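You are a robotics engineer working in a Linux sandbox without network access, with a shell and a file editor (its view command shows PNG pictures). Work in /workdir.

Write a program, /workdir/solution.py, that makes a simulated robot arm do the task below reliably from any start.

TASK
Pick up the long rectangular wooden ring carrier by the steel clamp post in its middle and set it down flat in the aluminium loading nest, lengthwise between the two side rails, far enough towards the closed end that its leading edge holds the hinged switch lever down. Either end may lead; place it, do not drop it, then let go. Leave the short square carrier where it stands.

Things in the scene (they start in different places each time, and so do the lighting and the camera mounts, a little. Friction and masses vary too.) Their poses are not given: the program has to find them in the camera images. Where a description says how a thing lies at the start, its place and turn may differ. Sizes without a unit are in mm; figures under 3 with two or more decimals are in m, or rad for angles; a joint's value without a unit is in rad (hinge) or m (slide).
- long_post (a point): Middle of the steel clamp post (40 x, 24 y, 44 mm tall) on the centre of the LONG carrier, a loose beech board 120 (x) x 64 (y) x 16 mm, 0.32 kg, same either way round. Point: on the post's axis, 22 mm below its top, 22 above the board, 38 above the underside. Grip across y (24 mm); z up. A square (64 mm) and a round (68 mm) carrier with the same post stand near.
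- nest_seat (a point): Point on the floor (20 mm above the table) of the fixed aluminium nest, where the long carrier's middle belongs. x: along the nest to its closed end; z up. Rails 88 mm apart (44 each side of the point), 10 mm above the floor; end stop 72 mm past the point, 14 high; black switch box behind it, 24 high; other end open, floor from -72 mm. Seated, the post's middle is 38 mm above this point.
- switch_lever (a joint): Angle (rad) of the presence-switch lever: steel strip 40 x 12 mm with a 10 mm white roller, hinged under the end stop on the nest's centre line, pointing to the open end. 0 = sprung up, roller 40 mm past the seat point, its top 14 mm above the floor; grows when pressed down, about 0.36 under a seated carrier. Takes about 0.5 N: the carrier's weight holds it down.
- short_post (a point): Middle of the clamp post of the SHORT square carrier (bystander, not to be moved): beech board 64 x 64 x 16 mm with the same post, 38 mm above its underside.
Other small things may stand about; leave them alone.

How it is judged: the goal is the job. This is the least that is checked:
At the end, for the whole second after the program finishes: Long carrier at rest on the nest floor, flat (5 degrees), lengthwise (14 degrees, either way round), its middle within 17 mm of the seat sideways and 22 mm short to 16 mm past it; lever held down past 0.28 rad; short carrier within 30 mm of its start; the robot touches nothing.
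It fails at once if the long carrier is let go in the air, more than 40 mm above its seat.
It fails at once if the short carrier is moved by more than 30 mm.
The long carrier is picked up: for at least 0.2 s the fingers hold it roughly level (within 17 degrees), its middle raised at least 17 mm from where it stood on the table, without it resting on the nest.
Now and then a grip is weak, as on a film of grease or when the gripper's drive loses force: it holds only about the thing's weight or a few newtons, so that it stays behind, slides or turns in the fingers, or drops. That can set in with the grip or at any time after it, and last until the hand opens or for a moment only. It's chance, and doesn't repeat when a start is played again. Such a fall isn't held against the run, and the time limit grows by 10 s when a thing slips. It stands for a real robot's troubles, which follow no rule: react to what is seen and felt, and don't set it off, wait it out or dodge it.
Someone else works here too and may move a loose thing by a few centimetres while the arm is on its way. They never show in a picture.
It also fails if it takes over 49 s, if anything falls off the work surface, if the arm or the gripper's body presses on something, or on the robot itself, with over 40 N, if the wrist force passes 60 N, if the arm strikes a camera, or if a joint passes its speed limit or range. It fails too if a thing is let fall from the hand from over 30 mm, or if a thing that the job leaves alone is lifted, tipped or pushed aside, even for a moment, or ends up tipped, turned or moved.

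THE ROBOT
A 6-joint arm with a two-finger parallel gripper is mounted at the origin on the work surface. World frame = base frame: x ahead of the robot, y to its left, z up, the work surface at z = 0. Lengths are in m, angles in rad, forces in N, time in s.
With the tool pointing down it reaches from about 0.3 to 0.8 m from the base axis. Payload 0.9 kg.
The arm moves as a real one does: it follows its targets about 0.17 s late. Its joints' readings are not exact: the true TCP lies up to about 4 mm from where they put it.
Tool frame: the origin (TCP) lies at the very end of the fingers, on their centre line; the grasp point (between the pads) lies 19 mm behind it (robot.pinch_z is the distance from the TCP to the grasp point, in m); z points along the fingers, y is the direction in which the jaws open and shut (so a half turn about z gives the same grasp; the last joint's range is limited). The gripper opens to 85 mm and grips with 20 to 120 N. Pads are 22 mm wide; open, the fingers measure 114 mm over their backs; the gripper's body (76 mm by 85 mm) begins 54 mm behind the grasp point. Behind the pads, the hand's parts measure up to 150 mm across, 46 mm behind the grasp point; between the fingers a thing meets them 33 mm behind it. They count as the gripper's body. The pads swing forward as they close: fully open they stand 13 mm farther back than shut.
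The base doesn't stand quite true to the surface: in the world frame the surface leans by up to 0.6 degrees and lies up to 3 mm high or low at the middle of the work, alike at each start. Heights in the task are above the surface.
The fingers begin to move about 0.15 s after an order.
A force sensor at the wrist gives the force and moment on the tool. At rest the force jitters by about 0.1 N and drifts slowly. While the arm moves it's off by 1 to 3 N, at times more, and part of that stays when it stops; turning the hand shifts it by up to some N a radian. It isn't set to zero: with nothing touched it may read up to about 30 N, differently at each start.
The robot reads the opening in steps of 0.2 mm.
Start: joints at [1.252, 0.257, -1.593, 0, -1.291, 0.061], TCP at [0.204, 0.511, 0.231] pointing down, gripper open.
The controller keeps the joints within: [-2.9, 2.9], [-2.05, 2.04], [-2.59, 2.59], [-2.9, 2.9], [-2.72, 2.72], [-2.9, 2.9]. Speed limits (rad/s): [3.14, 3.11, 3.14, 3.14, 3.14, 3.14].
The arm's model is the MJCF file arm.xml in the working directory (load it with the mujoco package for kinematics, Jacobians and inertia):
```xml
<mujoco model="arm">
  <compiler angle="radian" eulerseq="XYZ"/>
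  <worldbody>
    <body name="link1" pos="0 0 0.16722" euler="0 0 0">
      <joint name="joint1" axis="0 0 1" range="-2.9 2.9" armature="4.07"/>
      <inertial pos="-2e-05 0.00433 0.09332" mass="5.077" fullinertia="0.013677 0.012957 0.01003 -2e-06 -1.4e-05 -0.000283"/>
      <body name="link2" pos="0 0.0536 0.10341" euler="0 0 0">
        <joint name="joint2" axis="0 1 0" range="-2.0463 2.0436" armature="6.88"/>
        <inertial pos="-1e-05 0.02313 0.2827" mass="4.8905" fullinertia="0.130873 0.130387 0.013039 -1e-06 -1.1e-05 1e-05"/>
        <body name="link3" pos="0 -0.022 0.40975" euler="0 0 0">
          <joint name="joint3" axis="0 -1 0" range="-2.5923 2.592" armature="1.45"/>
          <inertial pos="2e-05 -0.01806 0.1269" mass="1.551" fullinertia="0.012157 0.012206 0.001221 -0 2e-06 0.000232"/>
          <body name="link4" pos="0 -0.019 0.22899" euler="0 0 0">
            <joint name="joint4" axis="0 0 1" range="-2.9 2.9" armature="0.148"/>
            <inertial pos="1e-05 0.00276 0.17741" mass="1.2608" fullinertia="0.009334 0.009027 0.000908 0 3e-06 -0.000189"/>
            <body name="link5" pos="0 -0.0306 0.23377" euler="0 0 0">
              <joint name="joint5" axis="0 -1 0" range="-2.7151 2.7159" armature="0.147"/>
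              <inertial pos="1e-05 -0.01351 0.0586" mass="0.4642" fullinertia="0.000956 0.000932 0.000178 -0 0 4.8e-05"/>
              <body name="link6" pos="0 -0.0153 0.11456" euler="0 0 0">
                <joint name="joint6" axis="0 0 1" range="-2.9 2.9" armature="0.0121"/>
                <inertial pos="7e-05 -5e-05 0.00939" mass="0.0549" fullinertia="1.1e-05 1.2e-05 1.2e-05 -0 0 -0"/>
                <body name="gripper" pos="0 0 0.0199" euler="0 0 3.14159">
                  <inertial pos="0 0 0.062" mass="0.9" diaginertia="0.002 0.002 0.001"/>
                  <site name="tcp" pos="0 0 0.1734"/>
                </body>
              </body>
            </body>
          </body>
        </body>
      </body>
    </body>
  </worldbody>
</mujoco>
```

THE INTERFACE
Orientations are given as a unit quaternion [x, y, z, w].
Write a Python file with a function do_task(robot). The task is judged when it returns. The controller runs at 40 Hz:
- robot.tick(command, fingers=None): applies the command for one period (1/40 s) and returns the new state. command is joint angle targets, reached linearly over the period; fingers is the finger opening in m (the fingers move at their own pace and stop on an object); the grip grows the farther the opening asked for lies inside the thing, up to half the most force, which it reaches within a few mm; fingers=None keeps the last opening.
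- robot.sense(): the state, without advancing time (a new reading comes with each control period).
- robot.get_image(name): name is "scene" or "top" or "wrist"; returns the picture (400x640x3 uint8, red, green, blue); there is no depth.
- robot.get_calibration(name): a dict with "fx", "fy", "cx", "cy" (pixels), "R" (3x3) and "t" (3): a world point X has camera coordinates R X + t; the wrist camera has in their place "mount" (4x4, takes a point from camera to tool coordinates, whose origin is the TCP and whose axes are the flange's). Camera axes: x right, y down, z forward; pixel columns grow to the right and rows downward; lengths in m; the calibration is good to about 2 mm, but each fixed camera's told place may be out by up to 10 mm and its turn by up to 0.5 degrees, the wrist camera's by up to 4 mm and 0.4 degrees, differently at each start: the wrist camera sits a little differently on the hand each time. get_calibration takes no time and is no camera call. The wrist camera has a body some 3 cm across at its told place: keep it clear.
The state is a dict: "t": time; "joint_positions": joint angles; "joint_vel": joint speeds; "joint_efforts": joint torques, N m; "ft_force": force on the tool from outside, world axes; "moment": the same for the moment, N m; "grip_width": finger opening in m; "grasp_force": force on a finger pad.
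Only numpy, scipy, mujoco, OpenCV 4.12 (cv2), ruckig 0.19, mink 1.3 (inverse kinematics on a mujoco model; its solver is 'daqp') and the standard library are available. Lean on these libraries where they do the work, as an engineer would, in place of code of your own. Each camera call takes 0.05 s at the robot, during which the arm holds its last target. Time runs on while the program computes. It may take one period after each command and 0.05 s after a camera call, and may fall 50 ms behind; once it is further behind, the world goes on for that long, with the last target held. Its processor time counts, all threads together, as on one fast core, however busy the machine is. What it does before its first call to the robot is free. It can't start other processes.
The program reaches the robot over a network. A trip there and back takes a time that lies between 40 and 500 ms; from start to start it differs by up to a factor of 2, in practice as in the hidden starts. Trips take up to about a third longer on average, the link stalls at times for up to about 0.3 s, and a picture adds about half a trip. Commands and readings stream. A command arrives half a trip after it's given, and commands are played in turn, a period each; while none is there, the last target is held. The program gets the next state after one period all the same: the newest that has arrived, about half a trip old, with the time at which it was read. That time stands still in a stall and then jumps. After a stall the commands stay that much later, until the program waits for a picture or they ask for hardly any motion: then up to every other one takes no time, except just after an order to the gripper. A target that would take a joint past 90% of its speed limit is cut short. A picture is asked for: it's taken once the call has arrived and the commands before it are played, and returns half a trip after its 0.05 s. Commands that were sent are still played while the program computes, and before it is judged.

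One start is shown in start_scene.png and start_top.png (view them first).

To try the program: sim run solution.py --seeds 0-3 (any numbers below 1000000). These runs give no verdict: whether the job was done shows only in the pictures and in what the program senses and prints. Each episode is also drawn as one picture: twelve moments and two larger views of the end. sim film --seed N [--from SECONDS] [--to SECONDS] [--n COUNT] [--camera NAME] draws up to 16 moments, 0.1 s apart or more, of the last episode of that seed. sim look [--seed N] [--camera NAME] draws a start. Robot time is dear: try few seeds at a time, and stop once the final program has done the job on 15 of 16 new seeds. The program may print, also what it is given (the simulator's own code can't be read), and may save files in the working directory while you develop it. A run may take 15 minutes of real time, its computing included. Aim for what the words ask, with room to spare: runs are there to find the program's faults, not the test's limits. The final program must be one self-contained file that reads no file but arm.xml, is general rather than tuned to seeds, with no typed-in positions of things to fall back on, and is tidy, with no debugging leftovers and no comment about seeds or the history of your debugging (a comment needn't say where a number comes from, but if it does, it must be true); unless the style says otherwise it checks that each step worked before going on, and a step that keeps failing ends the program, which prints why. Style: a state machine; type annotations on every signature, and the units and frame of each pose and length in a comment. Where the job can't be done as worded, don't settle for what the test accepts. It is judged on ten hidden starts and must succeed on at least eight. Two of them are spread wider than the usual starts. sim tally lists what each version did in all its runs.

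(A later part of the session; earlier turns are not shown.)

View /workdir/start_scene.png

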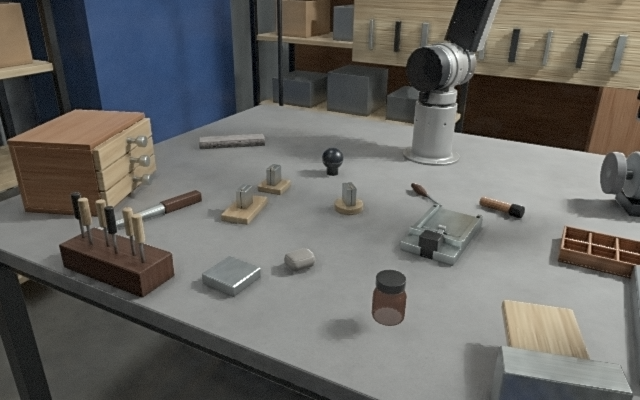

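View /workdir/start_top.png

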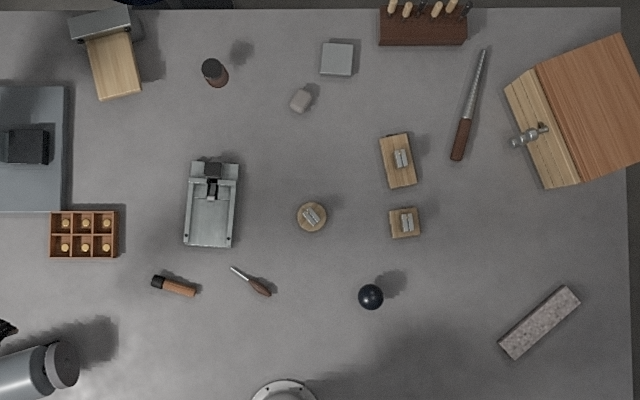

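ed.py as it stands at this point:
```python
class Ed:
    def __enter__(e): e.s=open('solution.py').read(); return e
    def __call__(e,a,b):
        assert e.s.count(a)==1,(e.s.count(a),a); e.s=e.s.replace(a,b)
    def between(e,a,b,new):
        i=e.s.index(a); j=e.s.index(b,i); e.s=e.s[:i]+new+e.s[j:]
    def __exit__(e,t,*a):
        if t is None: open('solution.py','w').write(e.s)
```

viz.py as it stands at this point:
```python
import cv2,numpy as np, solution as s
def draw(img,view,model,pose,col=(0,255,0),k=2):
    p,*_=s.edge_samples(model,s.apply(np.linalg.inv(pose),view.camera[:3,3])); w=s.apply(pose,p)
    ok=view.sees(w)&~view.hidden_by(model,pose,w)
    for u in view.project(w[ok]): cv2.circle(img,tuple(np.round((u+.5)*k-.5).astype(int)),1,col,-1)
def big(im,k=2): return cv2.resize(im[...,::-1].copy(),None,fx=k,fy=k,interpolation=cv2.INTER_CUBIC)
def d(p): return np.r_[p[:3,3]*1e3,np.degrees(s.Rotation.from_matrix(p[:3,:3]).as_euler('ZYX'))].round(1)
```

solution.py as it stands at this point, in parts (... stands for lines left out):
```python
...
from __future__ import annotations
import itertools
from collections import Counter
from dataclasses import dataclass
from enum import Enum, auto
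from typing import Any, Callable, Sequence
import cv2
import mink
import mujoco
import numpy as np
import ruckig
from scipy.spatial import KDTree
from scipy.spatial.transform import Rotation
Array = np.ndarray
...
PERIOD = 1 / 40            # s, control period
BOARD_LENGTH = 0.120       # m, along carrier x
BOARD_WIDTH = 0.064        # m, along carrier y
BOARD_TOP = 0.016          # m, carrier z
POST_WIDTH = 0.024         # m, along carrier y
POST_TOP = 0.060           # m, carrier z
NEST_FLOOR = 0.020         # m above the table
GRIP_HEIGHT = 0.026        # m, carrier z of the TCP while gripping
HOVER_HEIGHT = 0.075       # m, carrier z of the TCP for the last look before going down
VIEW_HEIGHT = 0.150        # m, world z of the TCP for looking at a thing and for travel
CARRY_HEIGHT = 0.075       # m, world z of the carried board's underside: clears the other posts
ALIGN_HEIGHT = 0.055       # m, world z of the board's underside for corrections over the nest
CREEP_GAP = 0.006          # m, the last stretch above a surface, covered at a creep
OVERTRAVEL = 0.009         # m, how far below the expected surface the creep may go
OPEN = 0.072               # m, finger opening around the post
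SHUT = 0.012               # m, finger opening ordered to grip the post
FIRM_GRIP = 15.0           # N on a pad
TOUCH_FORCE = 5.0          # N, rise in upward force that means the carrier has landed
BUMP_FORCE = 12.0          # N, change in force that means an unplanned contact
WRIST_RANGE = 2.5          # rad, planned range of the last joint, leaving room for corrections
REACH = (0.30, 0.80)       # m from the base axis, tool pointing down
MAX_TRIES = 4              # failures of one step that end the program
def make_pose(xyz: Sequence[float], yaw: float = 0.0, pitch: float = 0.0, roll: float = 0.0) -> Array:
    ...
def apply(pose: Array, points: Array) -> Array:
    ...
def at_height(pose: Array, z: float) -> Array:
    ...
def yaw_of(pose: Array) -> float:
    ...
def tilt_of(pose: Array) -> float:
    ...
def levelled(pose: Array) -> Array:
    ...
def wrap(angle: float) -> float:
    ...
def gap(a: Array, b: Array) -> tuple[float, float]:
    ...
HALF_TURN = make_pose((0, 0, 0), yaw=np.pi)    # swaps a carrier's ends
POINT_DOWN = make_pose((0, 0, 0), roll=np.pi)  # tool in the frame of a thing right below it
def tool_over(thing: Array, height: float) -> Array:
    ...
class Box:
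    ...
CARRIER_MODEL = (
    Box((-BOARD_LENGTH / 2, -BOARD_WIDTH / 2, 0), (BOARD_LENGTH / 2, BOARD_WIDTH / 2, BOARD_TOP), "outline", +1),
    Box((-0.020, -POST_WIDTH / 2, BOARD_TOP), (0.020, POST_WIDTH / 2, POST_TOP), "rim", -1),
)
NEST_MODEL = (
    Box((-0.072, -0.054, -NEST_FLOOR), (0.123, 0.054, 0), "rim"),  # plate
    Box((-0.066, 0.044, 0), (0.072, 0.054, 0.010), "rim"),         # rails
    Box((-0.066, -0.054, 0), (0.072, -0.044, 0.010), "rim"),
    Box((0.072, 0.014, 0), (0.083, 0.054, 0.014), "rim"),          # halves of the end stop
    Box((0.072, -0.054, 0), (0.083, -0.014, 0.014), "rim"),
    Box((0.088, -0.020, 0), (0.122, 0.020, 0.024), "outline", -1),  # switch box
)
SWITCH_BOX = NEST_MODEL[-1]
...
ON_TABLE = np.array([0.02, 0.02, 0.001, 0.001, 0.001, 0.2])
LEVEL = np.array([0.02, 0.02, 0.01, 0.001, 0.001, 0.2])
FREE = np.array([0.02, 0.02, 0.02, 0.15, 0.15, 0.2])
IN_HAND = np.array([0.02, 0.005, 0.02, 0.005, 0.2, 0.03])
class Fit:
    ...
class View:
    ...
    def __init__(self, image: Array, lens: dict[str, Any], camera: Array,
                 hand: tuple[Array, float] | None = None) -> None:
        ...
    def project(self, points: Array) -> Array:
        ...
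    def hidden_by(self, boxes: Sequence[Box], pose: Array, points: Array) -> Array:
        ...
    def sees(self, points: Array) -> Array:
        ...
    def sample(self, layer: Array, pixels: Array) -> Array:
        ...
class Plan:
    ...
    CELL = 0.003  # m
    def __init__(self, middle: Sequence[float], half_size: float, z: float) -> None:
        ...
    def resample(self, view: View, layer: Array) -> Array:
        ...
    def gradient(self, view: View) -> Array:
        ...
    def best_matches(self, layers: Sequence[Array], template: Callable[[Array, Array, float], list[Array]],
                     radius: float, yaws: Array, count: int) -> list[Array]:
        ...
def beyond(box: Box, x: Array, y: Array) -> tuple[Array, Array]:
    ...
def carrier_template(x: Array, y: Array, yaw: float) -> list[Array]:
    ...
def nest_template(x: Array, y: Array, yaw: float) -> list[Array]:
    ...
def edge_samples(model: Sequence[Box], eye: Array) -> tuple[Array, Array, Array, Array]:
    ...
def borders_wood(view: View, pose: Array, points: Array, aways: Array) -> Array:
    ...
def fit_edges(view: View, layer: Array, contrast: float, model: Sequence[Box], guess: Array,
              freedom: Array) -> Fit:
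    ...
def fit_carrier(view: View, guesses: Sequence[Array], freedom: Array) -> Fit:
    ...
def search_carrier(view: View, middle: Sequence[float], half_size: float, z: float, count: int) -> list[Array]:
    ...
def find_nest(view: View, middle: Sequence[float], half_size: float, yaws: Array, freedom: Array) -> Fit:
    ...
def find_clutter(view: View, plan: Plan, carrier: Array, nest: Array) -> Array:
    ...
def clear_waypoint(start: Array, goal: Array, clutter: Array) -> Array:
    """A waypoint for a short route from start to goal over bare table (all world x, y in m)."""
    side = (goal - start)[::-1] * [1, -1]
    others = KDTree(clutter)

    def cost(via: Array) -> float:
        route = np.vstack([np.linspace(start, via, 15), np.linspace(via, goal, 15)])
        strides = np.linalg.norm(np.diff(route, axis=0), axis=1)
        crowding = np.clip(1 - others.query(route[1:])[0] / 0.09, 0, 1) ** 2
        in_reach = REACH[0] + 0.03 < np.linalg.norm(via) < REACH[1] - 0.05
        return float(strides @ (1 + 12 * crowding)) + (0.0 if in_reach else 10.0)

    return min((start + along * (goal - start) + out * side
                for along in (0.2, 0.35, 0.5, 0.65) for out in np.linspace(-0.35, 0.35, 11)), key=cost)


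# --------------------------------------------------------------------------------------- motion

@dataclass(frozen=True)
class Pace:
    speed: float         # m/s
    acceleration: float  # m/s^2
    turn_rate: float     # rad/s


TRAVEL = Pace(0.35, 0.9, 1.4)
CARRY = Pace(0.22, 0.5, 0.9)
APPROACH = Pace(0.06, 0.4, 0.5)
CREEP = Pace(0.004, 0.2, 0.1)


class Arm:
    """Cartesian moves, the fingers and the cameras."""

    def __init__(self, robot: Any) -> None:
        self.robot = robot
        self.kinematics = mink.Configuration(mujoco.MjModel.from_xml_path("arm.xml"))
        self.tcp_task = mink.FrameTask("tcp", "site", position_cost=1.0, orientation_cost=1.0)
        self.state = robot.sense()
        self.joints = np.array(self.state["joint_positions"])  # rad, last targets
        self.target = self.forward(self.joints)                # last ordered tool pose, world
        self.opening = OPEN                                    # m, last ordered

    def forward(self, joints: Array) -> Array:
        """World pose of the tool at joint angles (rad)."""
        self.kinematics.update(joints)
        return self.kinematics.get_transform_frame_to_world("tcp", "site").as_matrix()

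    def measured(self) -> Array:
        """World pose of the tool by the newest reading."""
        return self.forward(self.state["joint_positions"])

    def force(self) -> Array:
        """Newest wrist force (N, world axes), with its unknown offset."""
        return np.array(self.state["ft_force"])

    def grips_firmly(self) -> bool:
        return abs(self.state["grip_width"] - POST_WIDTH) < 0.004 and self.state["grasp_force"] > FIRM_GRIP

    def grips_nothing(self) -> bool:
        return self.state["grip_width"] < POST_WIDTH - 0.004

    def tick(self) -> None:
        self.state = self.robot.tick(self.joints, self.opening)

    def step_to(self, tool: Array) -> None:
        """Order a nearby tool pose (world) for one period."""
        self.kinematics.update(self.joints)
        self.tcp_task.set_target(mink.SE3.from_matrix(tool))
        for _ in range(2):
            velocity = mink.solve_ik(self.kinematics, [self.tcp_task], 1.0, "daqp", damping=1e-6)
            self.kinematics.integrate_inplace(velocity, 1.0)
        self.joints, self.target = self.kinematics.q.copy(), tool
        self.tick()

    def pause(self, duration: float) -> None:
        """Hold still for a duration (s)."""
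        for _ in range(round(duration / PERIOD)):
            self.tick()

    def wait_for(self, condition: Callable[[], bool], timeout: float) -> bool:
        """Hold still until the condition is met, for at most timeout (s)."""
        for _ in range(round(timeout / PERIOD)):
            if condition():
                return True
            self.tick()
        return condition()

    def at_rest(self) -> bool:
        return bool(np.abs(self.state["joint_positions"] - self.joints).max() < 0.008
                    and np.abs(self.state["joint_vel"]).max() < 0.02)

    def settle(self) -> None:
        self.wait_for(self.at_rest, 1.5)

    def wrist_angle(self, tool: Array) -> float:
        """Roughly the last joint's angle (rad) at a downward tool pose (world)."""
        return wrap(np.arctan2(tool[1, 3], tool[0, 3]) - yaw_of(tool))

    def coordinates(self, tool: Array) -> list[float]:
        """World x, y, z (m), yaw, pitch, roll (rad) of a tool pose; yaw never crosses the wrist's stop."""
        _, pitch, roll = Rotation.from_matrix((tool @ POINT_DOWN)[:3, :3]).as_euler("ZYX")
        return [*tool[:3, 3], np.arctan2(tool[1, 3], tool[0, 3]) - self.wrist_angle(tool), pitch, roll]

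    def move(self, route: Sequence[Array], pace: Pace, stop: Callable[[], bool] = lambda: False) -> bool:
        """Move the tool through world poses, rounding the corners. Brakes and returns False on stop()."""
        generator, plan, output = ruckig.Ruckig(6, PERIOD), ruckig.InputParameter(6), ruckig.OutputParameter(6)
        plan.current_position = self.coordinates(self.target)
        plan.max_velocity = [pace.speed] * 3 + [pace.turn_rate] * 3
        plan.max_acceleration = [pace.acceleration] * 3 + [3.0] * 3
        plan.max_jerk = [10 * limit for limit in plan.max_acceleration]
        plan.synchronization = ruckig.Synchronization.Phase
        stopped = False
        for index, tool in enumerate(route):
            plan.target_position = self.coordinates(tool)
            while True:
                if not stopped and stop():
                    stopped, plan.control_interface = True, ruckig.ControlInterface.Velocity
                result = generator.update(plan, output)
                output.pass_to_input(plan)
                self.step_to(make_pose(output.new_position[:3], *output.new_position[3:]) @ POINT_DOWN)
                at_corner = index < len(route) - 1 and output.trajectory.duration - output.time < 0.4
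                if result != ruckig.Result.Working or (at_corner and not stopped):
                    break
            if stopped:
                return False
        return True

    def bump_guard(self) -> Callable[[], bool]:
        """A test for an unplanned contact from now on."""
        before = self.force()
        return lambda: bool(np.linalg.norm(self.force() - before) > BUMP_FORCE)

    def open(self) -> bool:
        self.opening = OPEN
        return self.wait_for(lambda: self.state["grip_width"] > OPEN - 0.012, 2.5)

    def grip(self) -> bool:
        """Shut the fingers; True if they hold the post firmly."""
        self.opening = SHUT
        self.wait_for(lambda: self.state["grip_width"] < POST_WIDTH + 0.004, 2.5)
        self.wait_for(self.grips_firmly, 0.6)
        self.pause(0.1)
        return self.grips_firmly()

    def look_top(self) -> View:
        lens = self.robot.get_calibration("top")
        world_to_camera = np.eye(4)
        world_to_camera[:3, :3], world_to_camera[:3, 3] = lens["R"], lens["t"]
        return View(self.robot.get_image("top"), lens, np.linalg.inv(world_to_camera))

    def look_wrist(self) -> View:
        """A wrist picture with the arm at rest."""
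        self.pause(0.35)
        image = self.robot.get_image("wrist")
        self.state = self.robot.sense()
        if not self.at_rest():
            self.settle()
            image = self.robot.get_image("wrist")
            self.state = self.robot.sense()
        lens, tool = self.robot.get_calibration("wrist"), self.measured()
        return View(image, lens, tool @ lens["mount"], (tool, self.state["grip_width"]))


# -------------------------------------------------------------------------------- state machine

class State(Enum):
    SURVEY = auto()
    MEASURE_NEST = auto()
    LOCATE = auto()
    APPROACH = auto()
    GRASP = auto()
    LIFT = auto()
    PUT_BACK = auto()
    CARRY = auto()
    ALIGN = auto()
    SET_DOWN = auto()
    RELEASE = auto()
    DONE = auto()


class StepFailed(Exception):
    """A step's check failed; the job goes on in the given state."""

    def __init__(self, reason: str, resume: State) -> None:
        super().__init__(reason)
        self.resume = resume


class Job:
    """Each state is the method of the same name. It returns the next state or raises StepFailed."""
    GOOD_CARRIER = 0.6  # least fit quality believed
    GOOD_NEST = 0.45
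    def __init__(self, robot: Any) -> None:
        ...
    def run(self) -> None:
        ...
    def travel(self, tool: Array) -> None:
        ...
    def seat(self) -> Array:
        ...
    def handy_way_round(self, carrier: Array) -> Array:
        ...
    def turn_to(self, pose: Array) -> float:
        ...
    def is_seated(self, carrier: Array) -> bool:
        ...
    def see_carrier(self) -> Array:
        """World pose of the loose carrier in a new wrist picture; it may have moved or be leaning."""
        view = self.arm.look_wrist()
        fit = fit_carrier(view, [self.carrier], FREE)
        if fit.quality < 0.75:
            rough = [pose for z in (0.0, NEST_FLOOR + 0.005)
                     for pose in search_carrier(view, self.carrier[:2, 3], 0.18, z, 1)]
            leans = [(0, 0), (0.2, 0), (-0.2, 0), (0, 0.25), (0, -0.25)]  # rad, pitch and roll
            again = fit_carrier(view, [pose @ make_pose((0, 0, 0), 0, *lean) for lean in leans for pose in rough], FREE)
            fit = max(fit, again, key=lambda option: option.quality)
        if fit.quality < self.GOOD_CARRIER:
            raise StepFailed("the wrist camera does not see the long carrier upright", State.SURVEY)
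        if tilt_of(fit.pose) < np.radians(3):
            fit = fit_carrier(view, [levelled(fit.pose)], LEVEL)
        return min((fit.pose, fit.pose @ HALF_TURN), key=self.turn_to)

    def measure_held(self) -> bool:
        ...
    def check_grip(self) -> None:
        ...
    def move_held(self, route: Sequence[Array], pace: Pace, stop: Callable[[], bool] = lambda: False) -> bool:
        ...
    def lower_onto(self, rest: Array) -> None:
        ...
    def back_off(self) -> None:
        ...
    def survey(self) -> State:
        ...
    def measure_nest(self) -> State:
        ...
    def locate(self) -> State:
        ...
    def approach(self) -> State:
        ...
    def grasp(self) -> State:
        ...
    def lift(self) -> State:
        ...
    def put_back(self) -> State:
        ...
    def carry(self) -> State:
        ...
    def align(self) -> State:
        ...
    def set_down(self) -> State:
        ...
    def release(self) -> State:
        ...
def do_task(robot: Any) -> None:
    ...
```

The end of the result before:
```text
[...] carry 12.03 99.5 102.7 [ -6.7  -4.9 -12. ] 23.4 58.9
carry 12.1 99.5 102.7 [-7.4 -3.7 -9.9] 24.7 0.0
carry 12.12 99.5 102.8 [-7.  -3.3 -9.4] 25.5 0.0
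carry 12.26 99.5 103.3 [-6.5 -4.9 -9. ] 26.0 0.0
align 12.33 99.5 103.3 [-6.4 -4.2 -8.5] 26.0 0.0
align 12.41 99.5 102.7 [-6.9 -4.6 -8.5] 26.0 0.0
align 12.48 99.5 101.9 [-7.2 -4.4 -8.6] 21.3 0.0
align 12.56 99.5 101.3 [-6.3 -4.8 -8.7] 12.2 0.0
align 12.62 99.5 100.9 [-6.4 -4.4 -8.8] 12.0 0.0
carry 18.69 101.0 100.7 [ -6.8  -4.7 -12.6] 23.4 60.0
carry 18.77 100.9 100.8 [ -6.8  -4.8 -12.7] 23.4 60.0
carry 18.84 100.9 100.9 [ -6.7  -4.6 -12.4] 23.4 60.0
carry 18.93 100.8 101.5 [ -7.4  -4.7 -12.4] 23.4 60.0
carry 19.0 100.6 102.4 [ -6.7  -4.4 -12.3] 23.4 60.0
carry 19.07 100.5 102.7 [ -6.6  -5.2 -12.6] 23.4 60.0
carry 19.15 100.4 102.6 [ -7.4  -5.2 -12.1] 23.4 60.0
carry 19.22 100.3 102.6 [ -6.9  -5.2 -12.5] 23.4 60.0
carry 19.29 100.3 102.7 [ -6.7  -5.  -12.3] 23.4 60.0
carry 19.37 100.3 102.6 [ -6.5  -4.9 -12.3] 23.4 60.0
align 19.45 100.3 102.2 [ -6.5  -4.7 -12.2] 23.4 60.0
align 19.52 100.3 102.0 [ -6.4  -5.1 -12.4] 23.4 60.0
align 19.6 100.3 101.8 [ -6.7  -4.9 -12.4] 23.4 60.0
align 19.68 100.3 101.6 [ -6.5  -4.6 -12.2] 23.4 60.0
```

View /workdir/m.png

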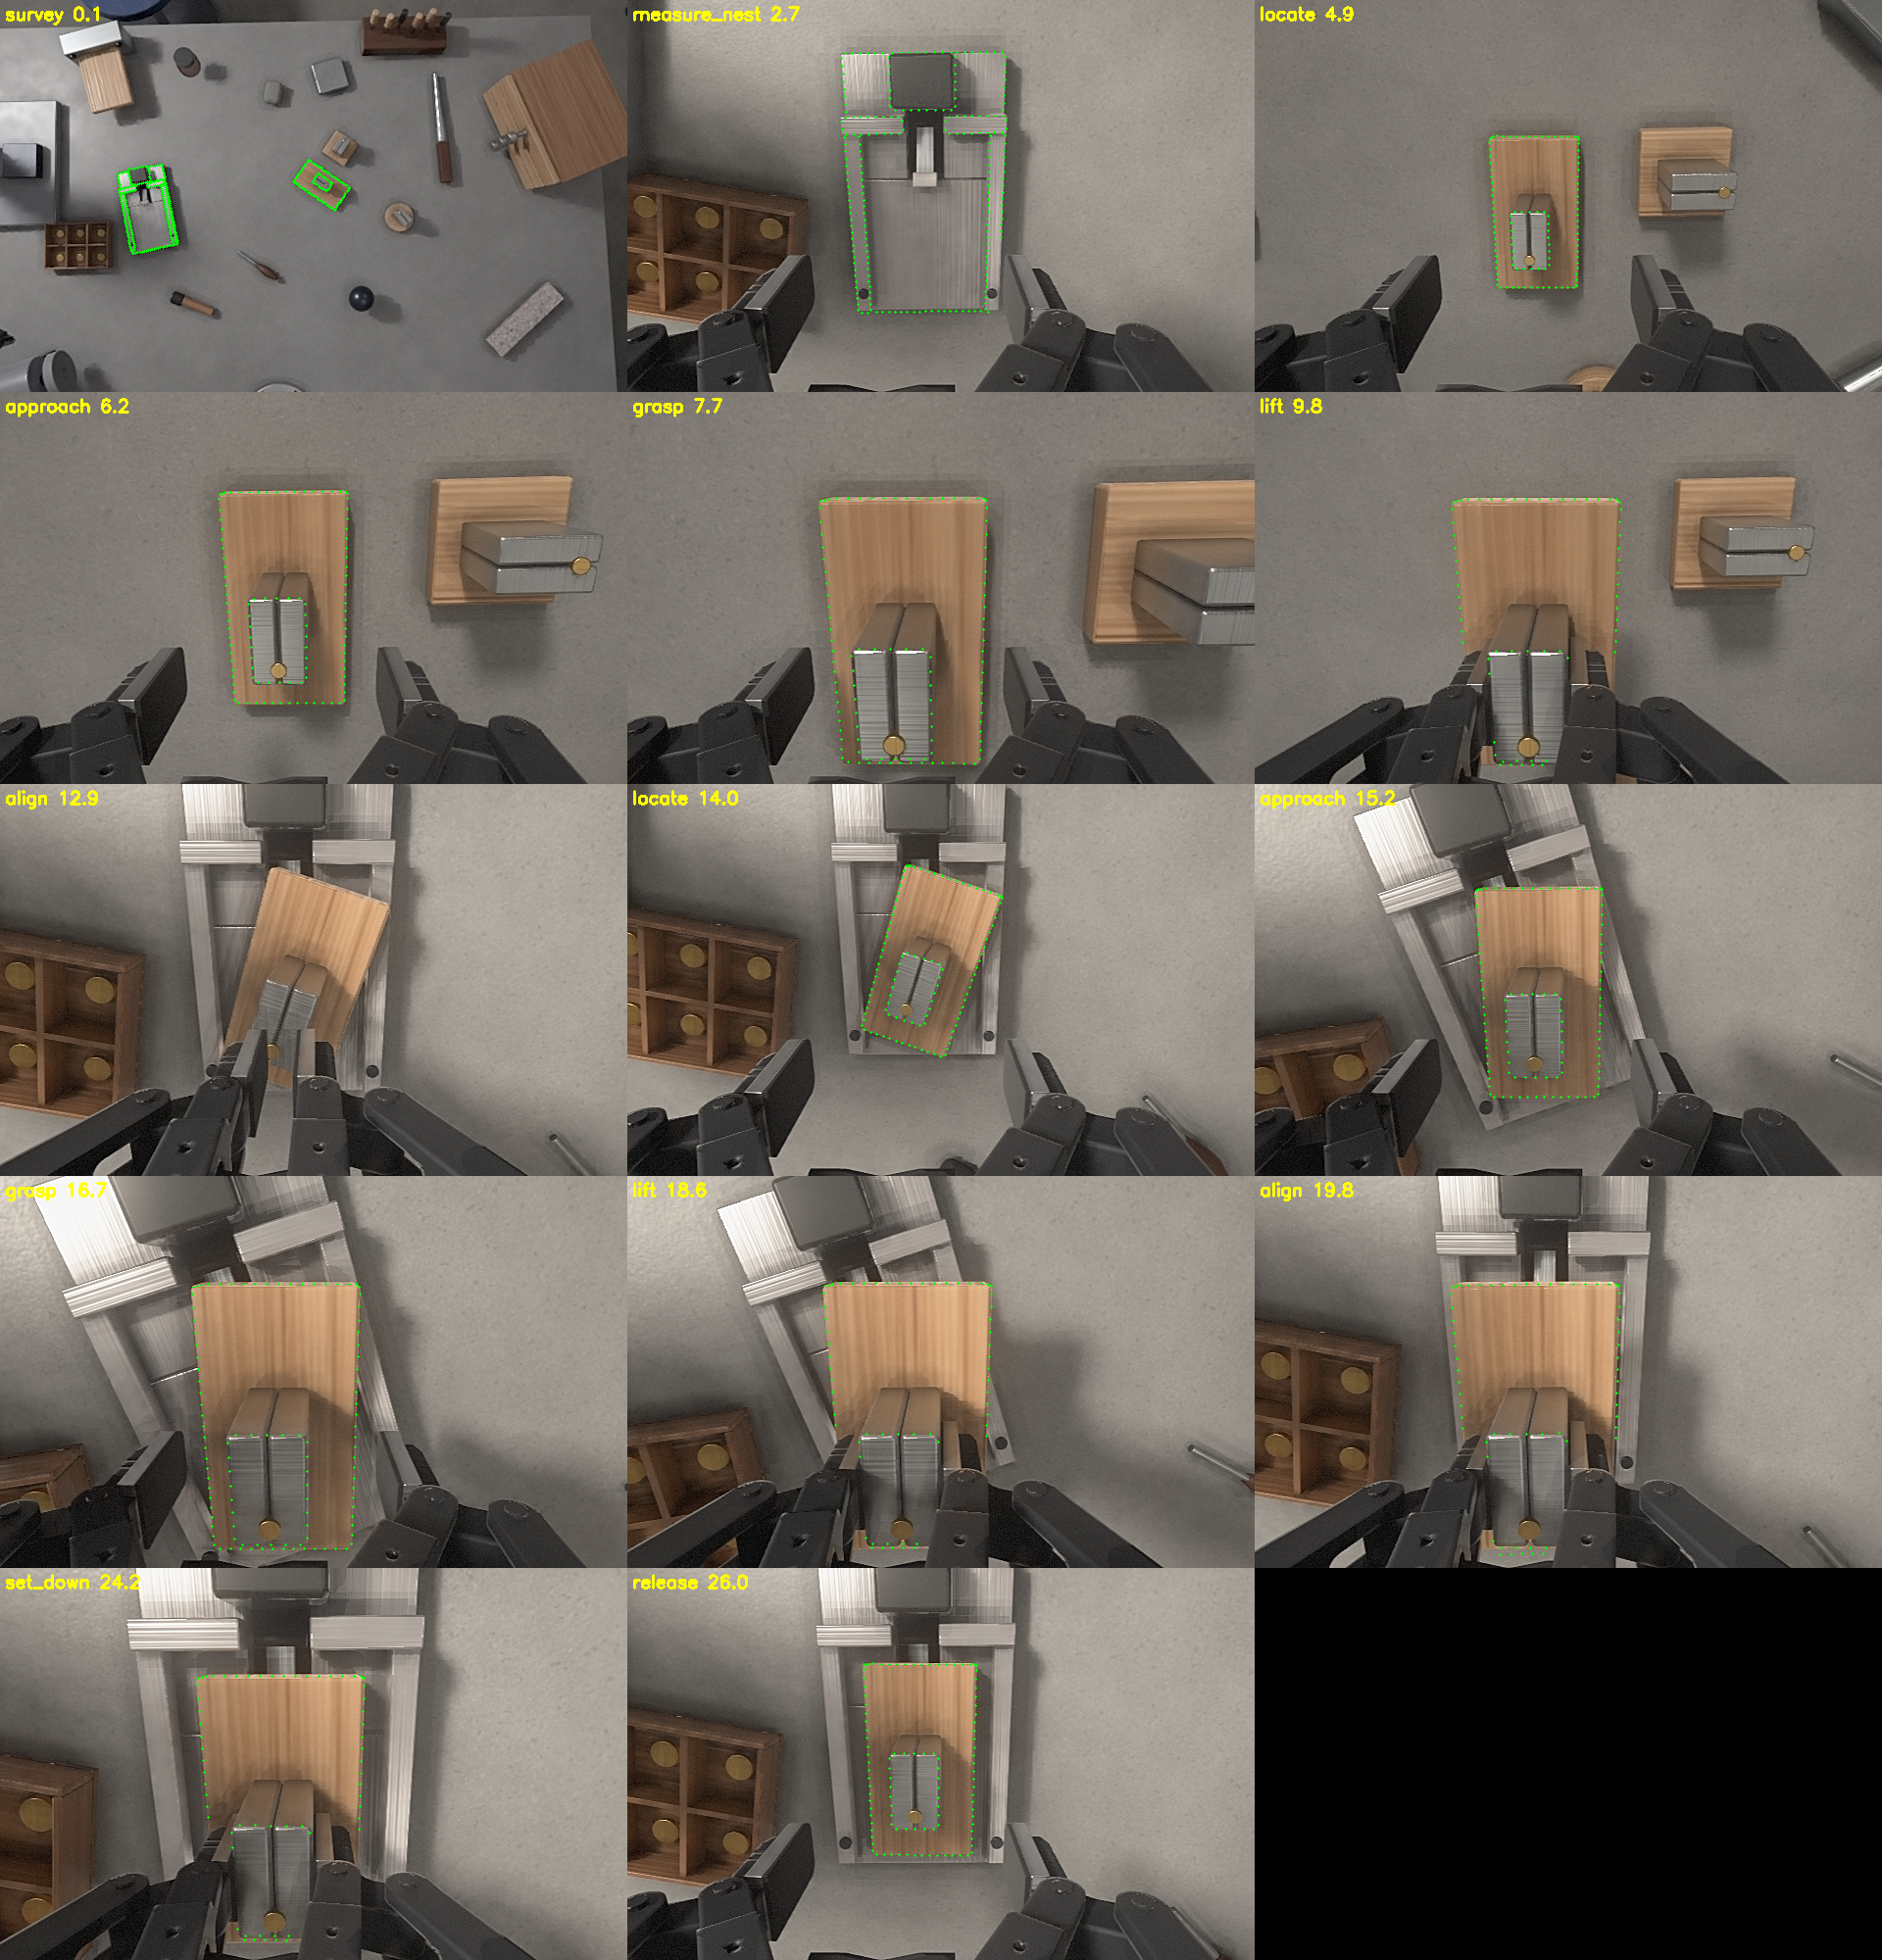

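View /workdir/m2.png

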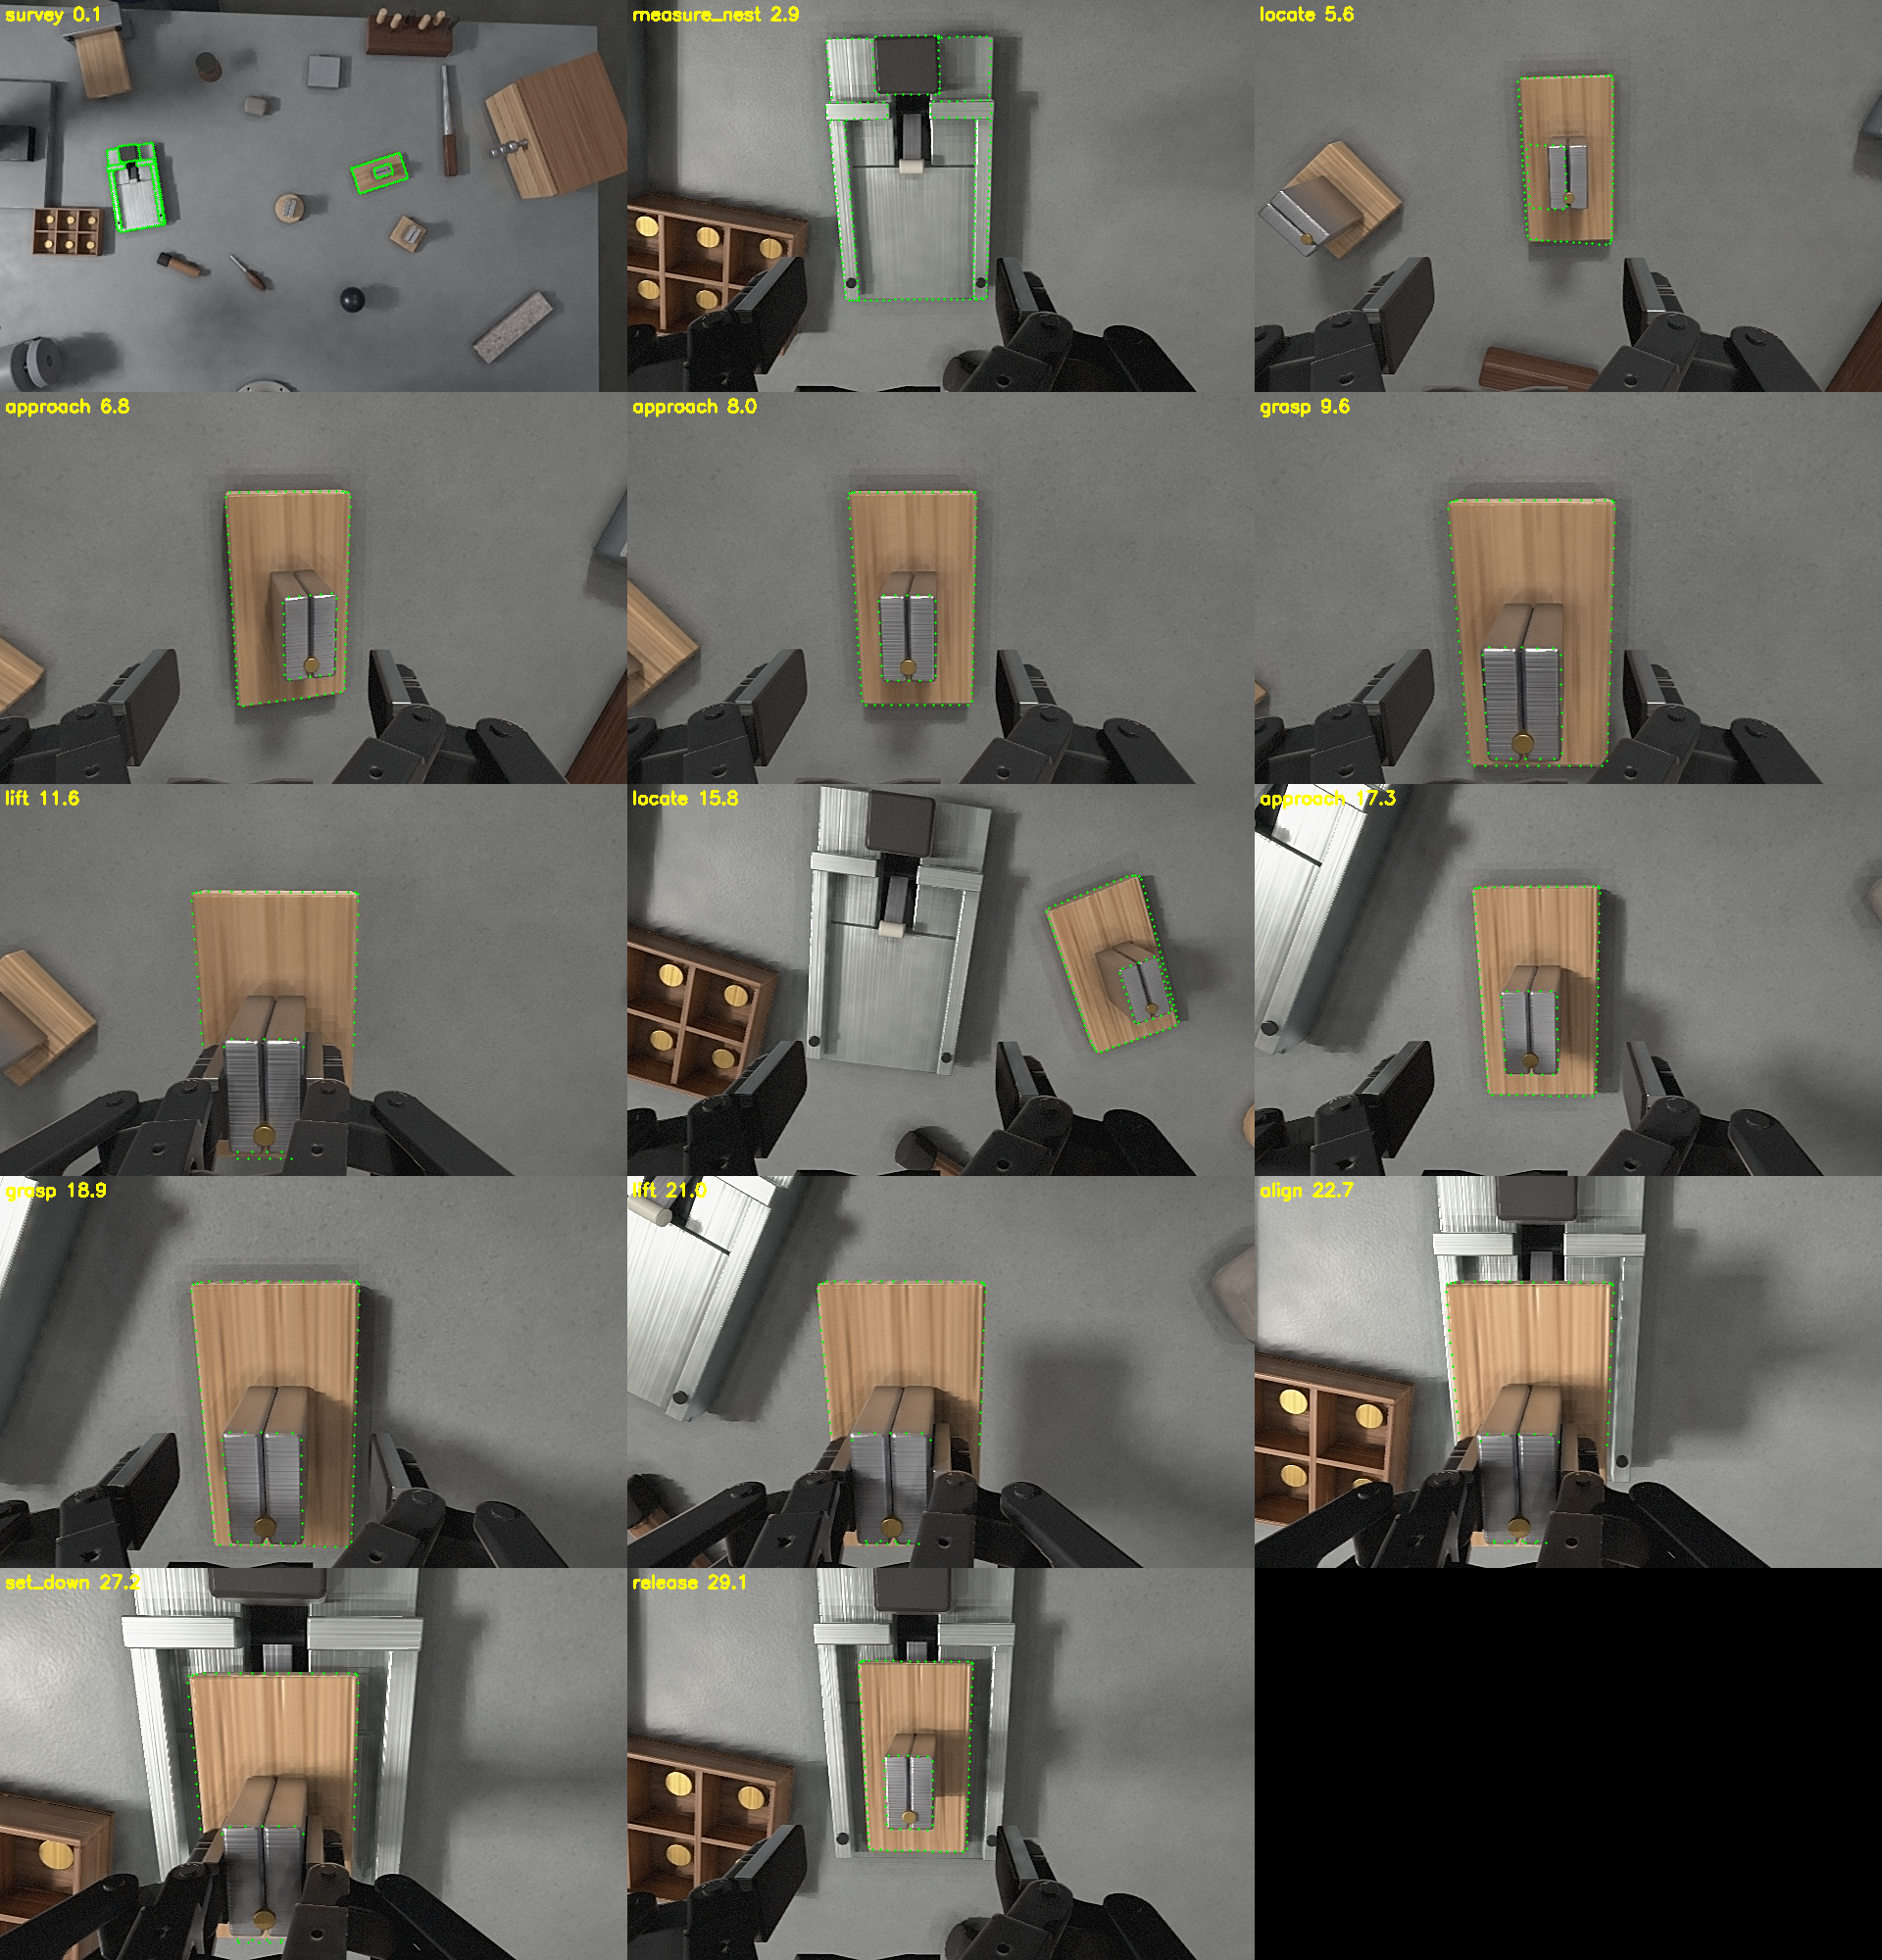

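```bash
cd /workdir; python - <<'E'
from ed import Ed
with Ed() as r:
    r("if fit.quality < 0.75:","if fit.quality < 0.88:")
    r("GOOD_CARRIER = 0.6 ","GOOD_CARRIER = 0.65 ")
    r("            fit = fit_carrier(view, [levelled(fit.pose)], LEVEL)\n        return min((fit.pose, fit.pose @ HALF_TURN), key=self.turn_to)",
      "            fit.pose = levelled(fit.pose)\n        return min((fit.pose, fit.pose @ HALF_TURN), key=self.turn_to)")
E
for s in $(seq 500 539); do f=$(sim look --seed $s --camera top | sed 's/picture: //'); mv $f d/top_$s.png; done
cat > t5.py <<'E'
import pickle,cv2,numpy as np, solution as s
from viz import *
np.set_printoptions(suppress=True)
C,L,S=pickle.load(open('d/p1.pkl','rb'))
c=C['top'];W=np.eye(4);W[:3,:3]=c['R'];W[:3,3]=c['t']; out=[]
for i in range(500,540):
    im=cv2.imread(f'd/top_{i}.png')[...,::-1]; v=s.View(im,c,np.linalg.inv(W))
    n=s.find_nest(v,(.5,0),.56,np.radians(np.arange(0,360,6)),s.ON_TABLE)
    G=s.search_carrier(v,(.5,0),.56,0,3); k=s.fit_carrier(v,G,s.ON_TABLE)
    print(i,d(n.pose)[[0,1,3]],round(n.quality,2),d(k.pose)[[0,1,3]],[round(s.fit_carrier(v,[g],s.ON_TABLE).quality,2) for g in G])
    o=big(im,1);draw(o,v,s.NEST_MODEL[5:],n.pose,k=1);draw(o,v,s.CARRIER_MODEL[:1],k.pose,k=1)
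    via=s.clear_waypoint(k.pose[:2,3],n.pose[:2,3],s.find_clutter(v,s.Plan((.5,0),.56,.016),k.pose,n.pose))
    cv2.polylines(o,[v.project(np.array([k.pose[:3,3],[*via,0],n.pose[:3,3]])).astype('i4')],False,(255,255,0))
    out.append(o[60:320,100:500])
cv2.imwrite('m.png',np.vstack([np.hstack(out[k:k+5]) for k in range(0,40,5)]))
E
python t5.py
```

View /workdir/m.png

```text
500 [642.7 127.7  -5.3] 0.95 [ 671.  -156.2    4.3] [0.91, 0.55, 0.56]
501 [553.8 202.2   0.5] 0.89 [ 444.  -356.3   84.6] [0.89, 0.53, 0.25]
502 [529.1 101.7  -3.4] 0.89 [534.7 -29.3 162.4] [0.95, 0.59, 0.37]
503 [534.2 241.7   0.8] 0.89 [621.5 -24.8  60.6] [0.95, 0.44, 0.36]
504 [508.6 141.9   7.2] 0.87 [602.8 -62.1  34.5] [0.92, 0.65, 0.3]
505 [560.  113.8  19.2] 0.91 [ 625.1 -153.    70.8] [0.99, 0.54, 0.59]
506 [498.5 294.7  -7.4] 0.91 [ 550.  -201.6   79.3] [0.95, 0.52, 0.29]
507 [524.9 190.1  -0.5] 0.91 [ 645.9 -195.8  168.6] [0.93, 0.56, 0.57]
508 [618.1  77.2 -15.4] 0.9 [ 351.5 -217.3   36.6] [0.94, 0.51, 0.54]
509 [428.8 172.2   3. ] 0.89 [ 543.  -254.7  173.4] [0.87, 0.61, 0.3]
510 [590.1 252.1  -6. ] 0.92 [ 455.4 -138.5   93.1] [0.93, 0.47, 0.34]
511 [485.5 128.9  16.2] 0.91 [ 470.1 -218.6  141.8] [0.99, 0.62, 0.47]
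512 [585.5 319.6 -12.3] 0.9 [493.2  16.5  98. ] [0.93, 0.55, 0.36]
513 [465.3 234.4  -3.9] 0.9 [ 433.9 -331.9  106. ] [0.89, 0.61, 0.57]
514 [479.4 270.1  -4.5] 0.91 [ 503.  -232.2  112.4] [0.99, 0.63, 0.3]
515 [441.4 186.6  16.7] 0.92 [ 572.3 -115.2   71.8] [0.97, 0.54, 0.19]
516 [519.6 168.2  -2.1] 0.92 [ 624.7 -211.4  141.1] [0.97, 0.54, 0.5]
517 [595.3 248.2 -15.9] 0.87 [ 474.8 -327.1  137.6] [0.95, 0.56, 0.36]
518 [600.3 143.    7.6] 0.88 [589.1 -91.1   2.5] [0.83, 0.48, 0.59]
519 [532.4 149.2  -1.9] 0.9 [589.7 -99.   72.6] [0.96, 0.53, 0.22]
520 [493.2 152.6  -8.5] 0.89 [ 495.4 -345.9  143.7] [0.95, 0.54, 0.15]
521 [479.9 166.  -17.8] 0.91 [ 554.6 -105.3   18.5] [0.97, 0.52, 0.4]
522 [415.8 221.2 -12.2] 0.91 [414.1   9.2   6.7] [0.95, 0.6, 0.28]
523 [485.3 324.6   3.8] 0.93 [ 386.8 -117.5  118.4] [0.97, 0.55, 0.28]
524 [531.7 112.1  -9.4] 0.9 [ 458.9 -265.7   12.9] [0.91, 0.56, 0.32]
525 [626.   70.2 -17. ] 0.92 [550.2 -62.3  24.6] [0.95, 0.49, 0.3]
526 [599.8 223.7  13.9] 0.76 [543.6  49.5  -2.1] [0.94, 0.56, 0.6]
527 [483.7 254.    0.6] 0.91 [511.4 -18.5  15.7] [0.96, 0.52, 0.36]
528 [516.4 233.4 -13.5] 0.91 [ 677.4 -231.5   38.9] [0.91, 0.51, 0.57]
529 [491.  273.5 -11.4] 0.83 [484.6 -17.2 127.5] [0.98, 0.53, 0.39]
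530 [438.6 180.8   0.4] 0.92 [ 526.6 -316.2   43.8] [0.99, 0.5, 0.36]
531 [446.6 229.4  11.8] 0.87 [ 505.2 -101.9   46. ] [0.95, 0.57, 0.36]
532 [421.7 259.4  16. ] 0.87 [ 656.1 -160.8  101.7] [0.97, 0.66, 0.6]
533 [594.5 312.7  -9.5] 0.78 [571.6 -39.8 128.8] [0.94, 0.3, 0.48]
534 [535.5 207.8  19.3] 0.85 [ 417.9 -147.7  107. ] [0.93, 0.65, 0.3]
535 [504.6 198.5   4.3] 0.9 [ 374.3 -263.7   88. ] [0.87, 0.46, 0.66]
536 [442.1  80.2  13.2] 0.9 [521.3 -88.5   2.2] [0.93, 0.59, 0.58]
537 [593.3 218.4   0.9] 0.93 [458.8  45.6  97.3] [0.96, 0.53, 0.6]
538 [436.5 213.9 -20.6] 0.84 [ 526.9 -239.9   23. ] [0.88, 0.54, 0.3]
539 [533.3 272.8 -11. ] 0.91 [572.  -34.   21.5] [0.98, 0.51, 0.3]
```

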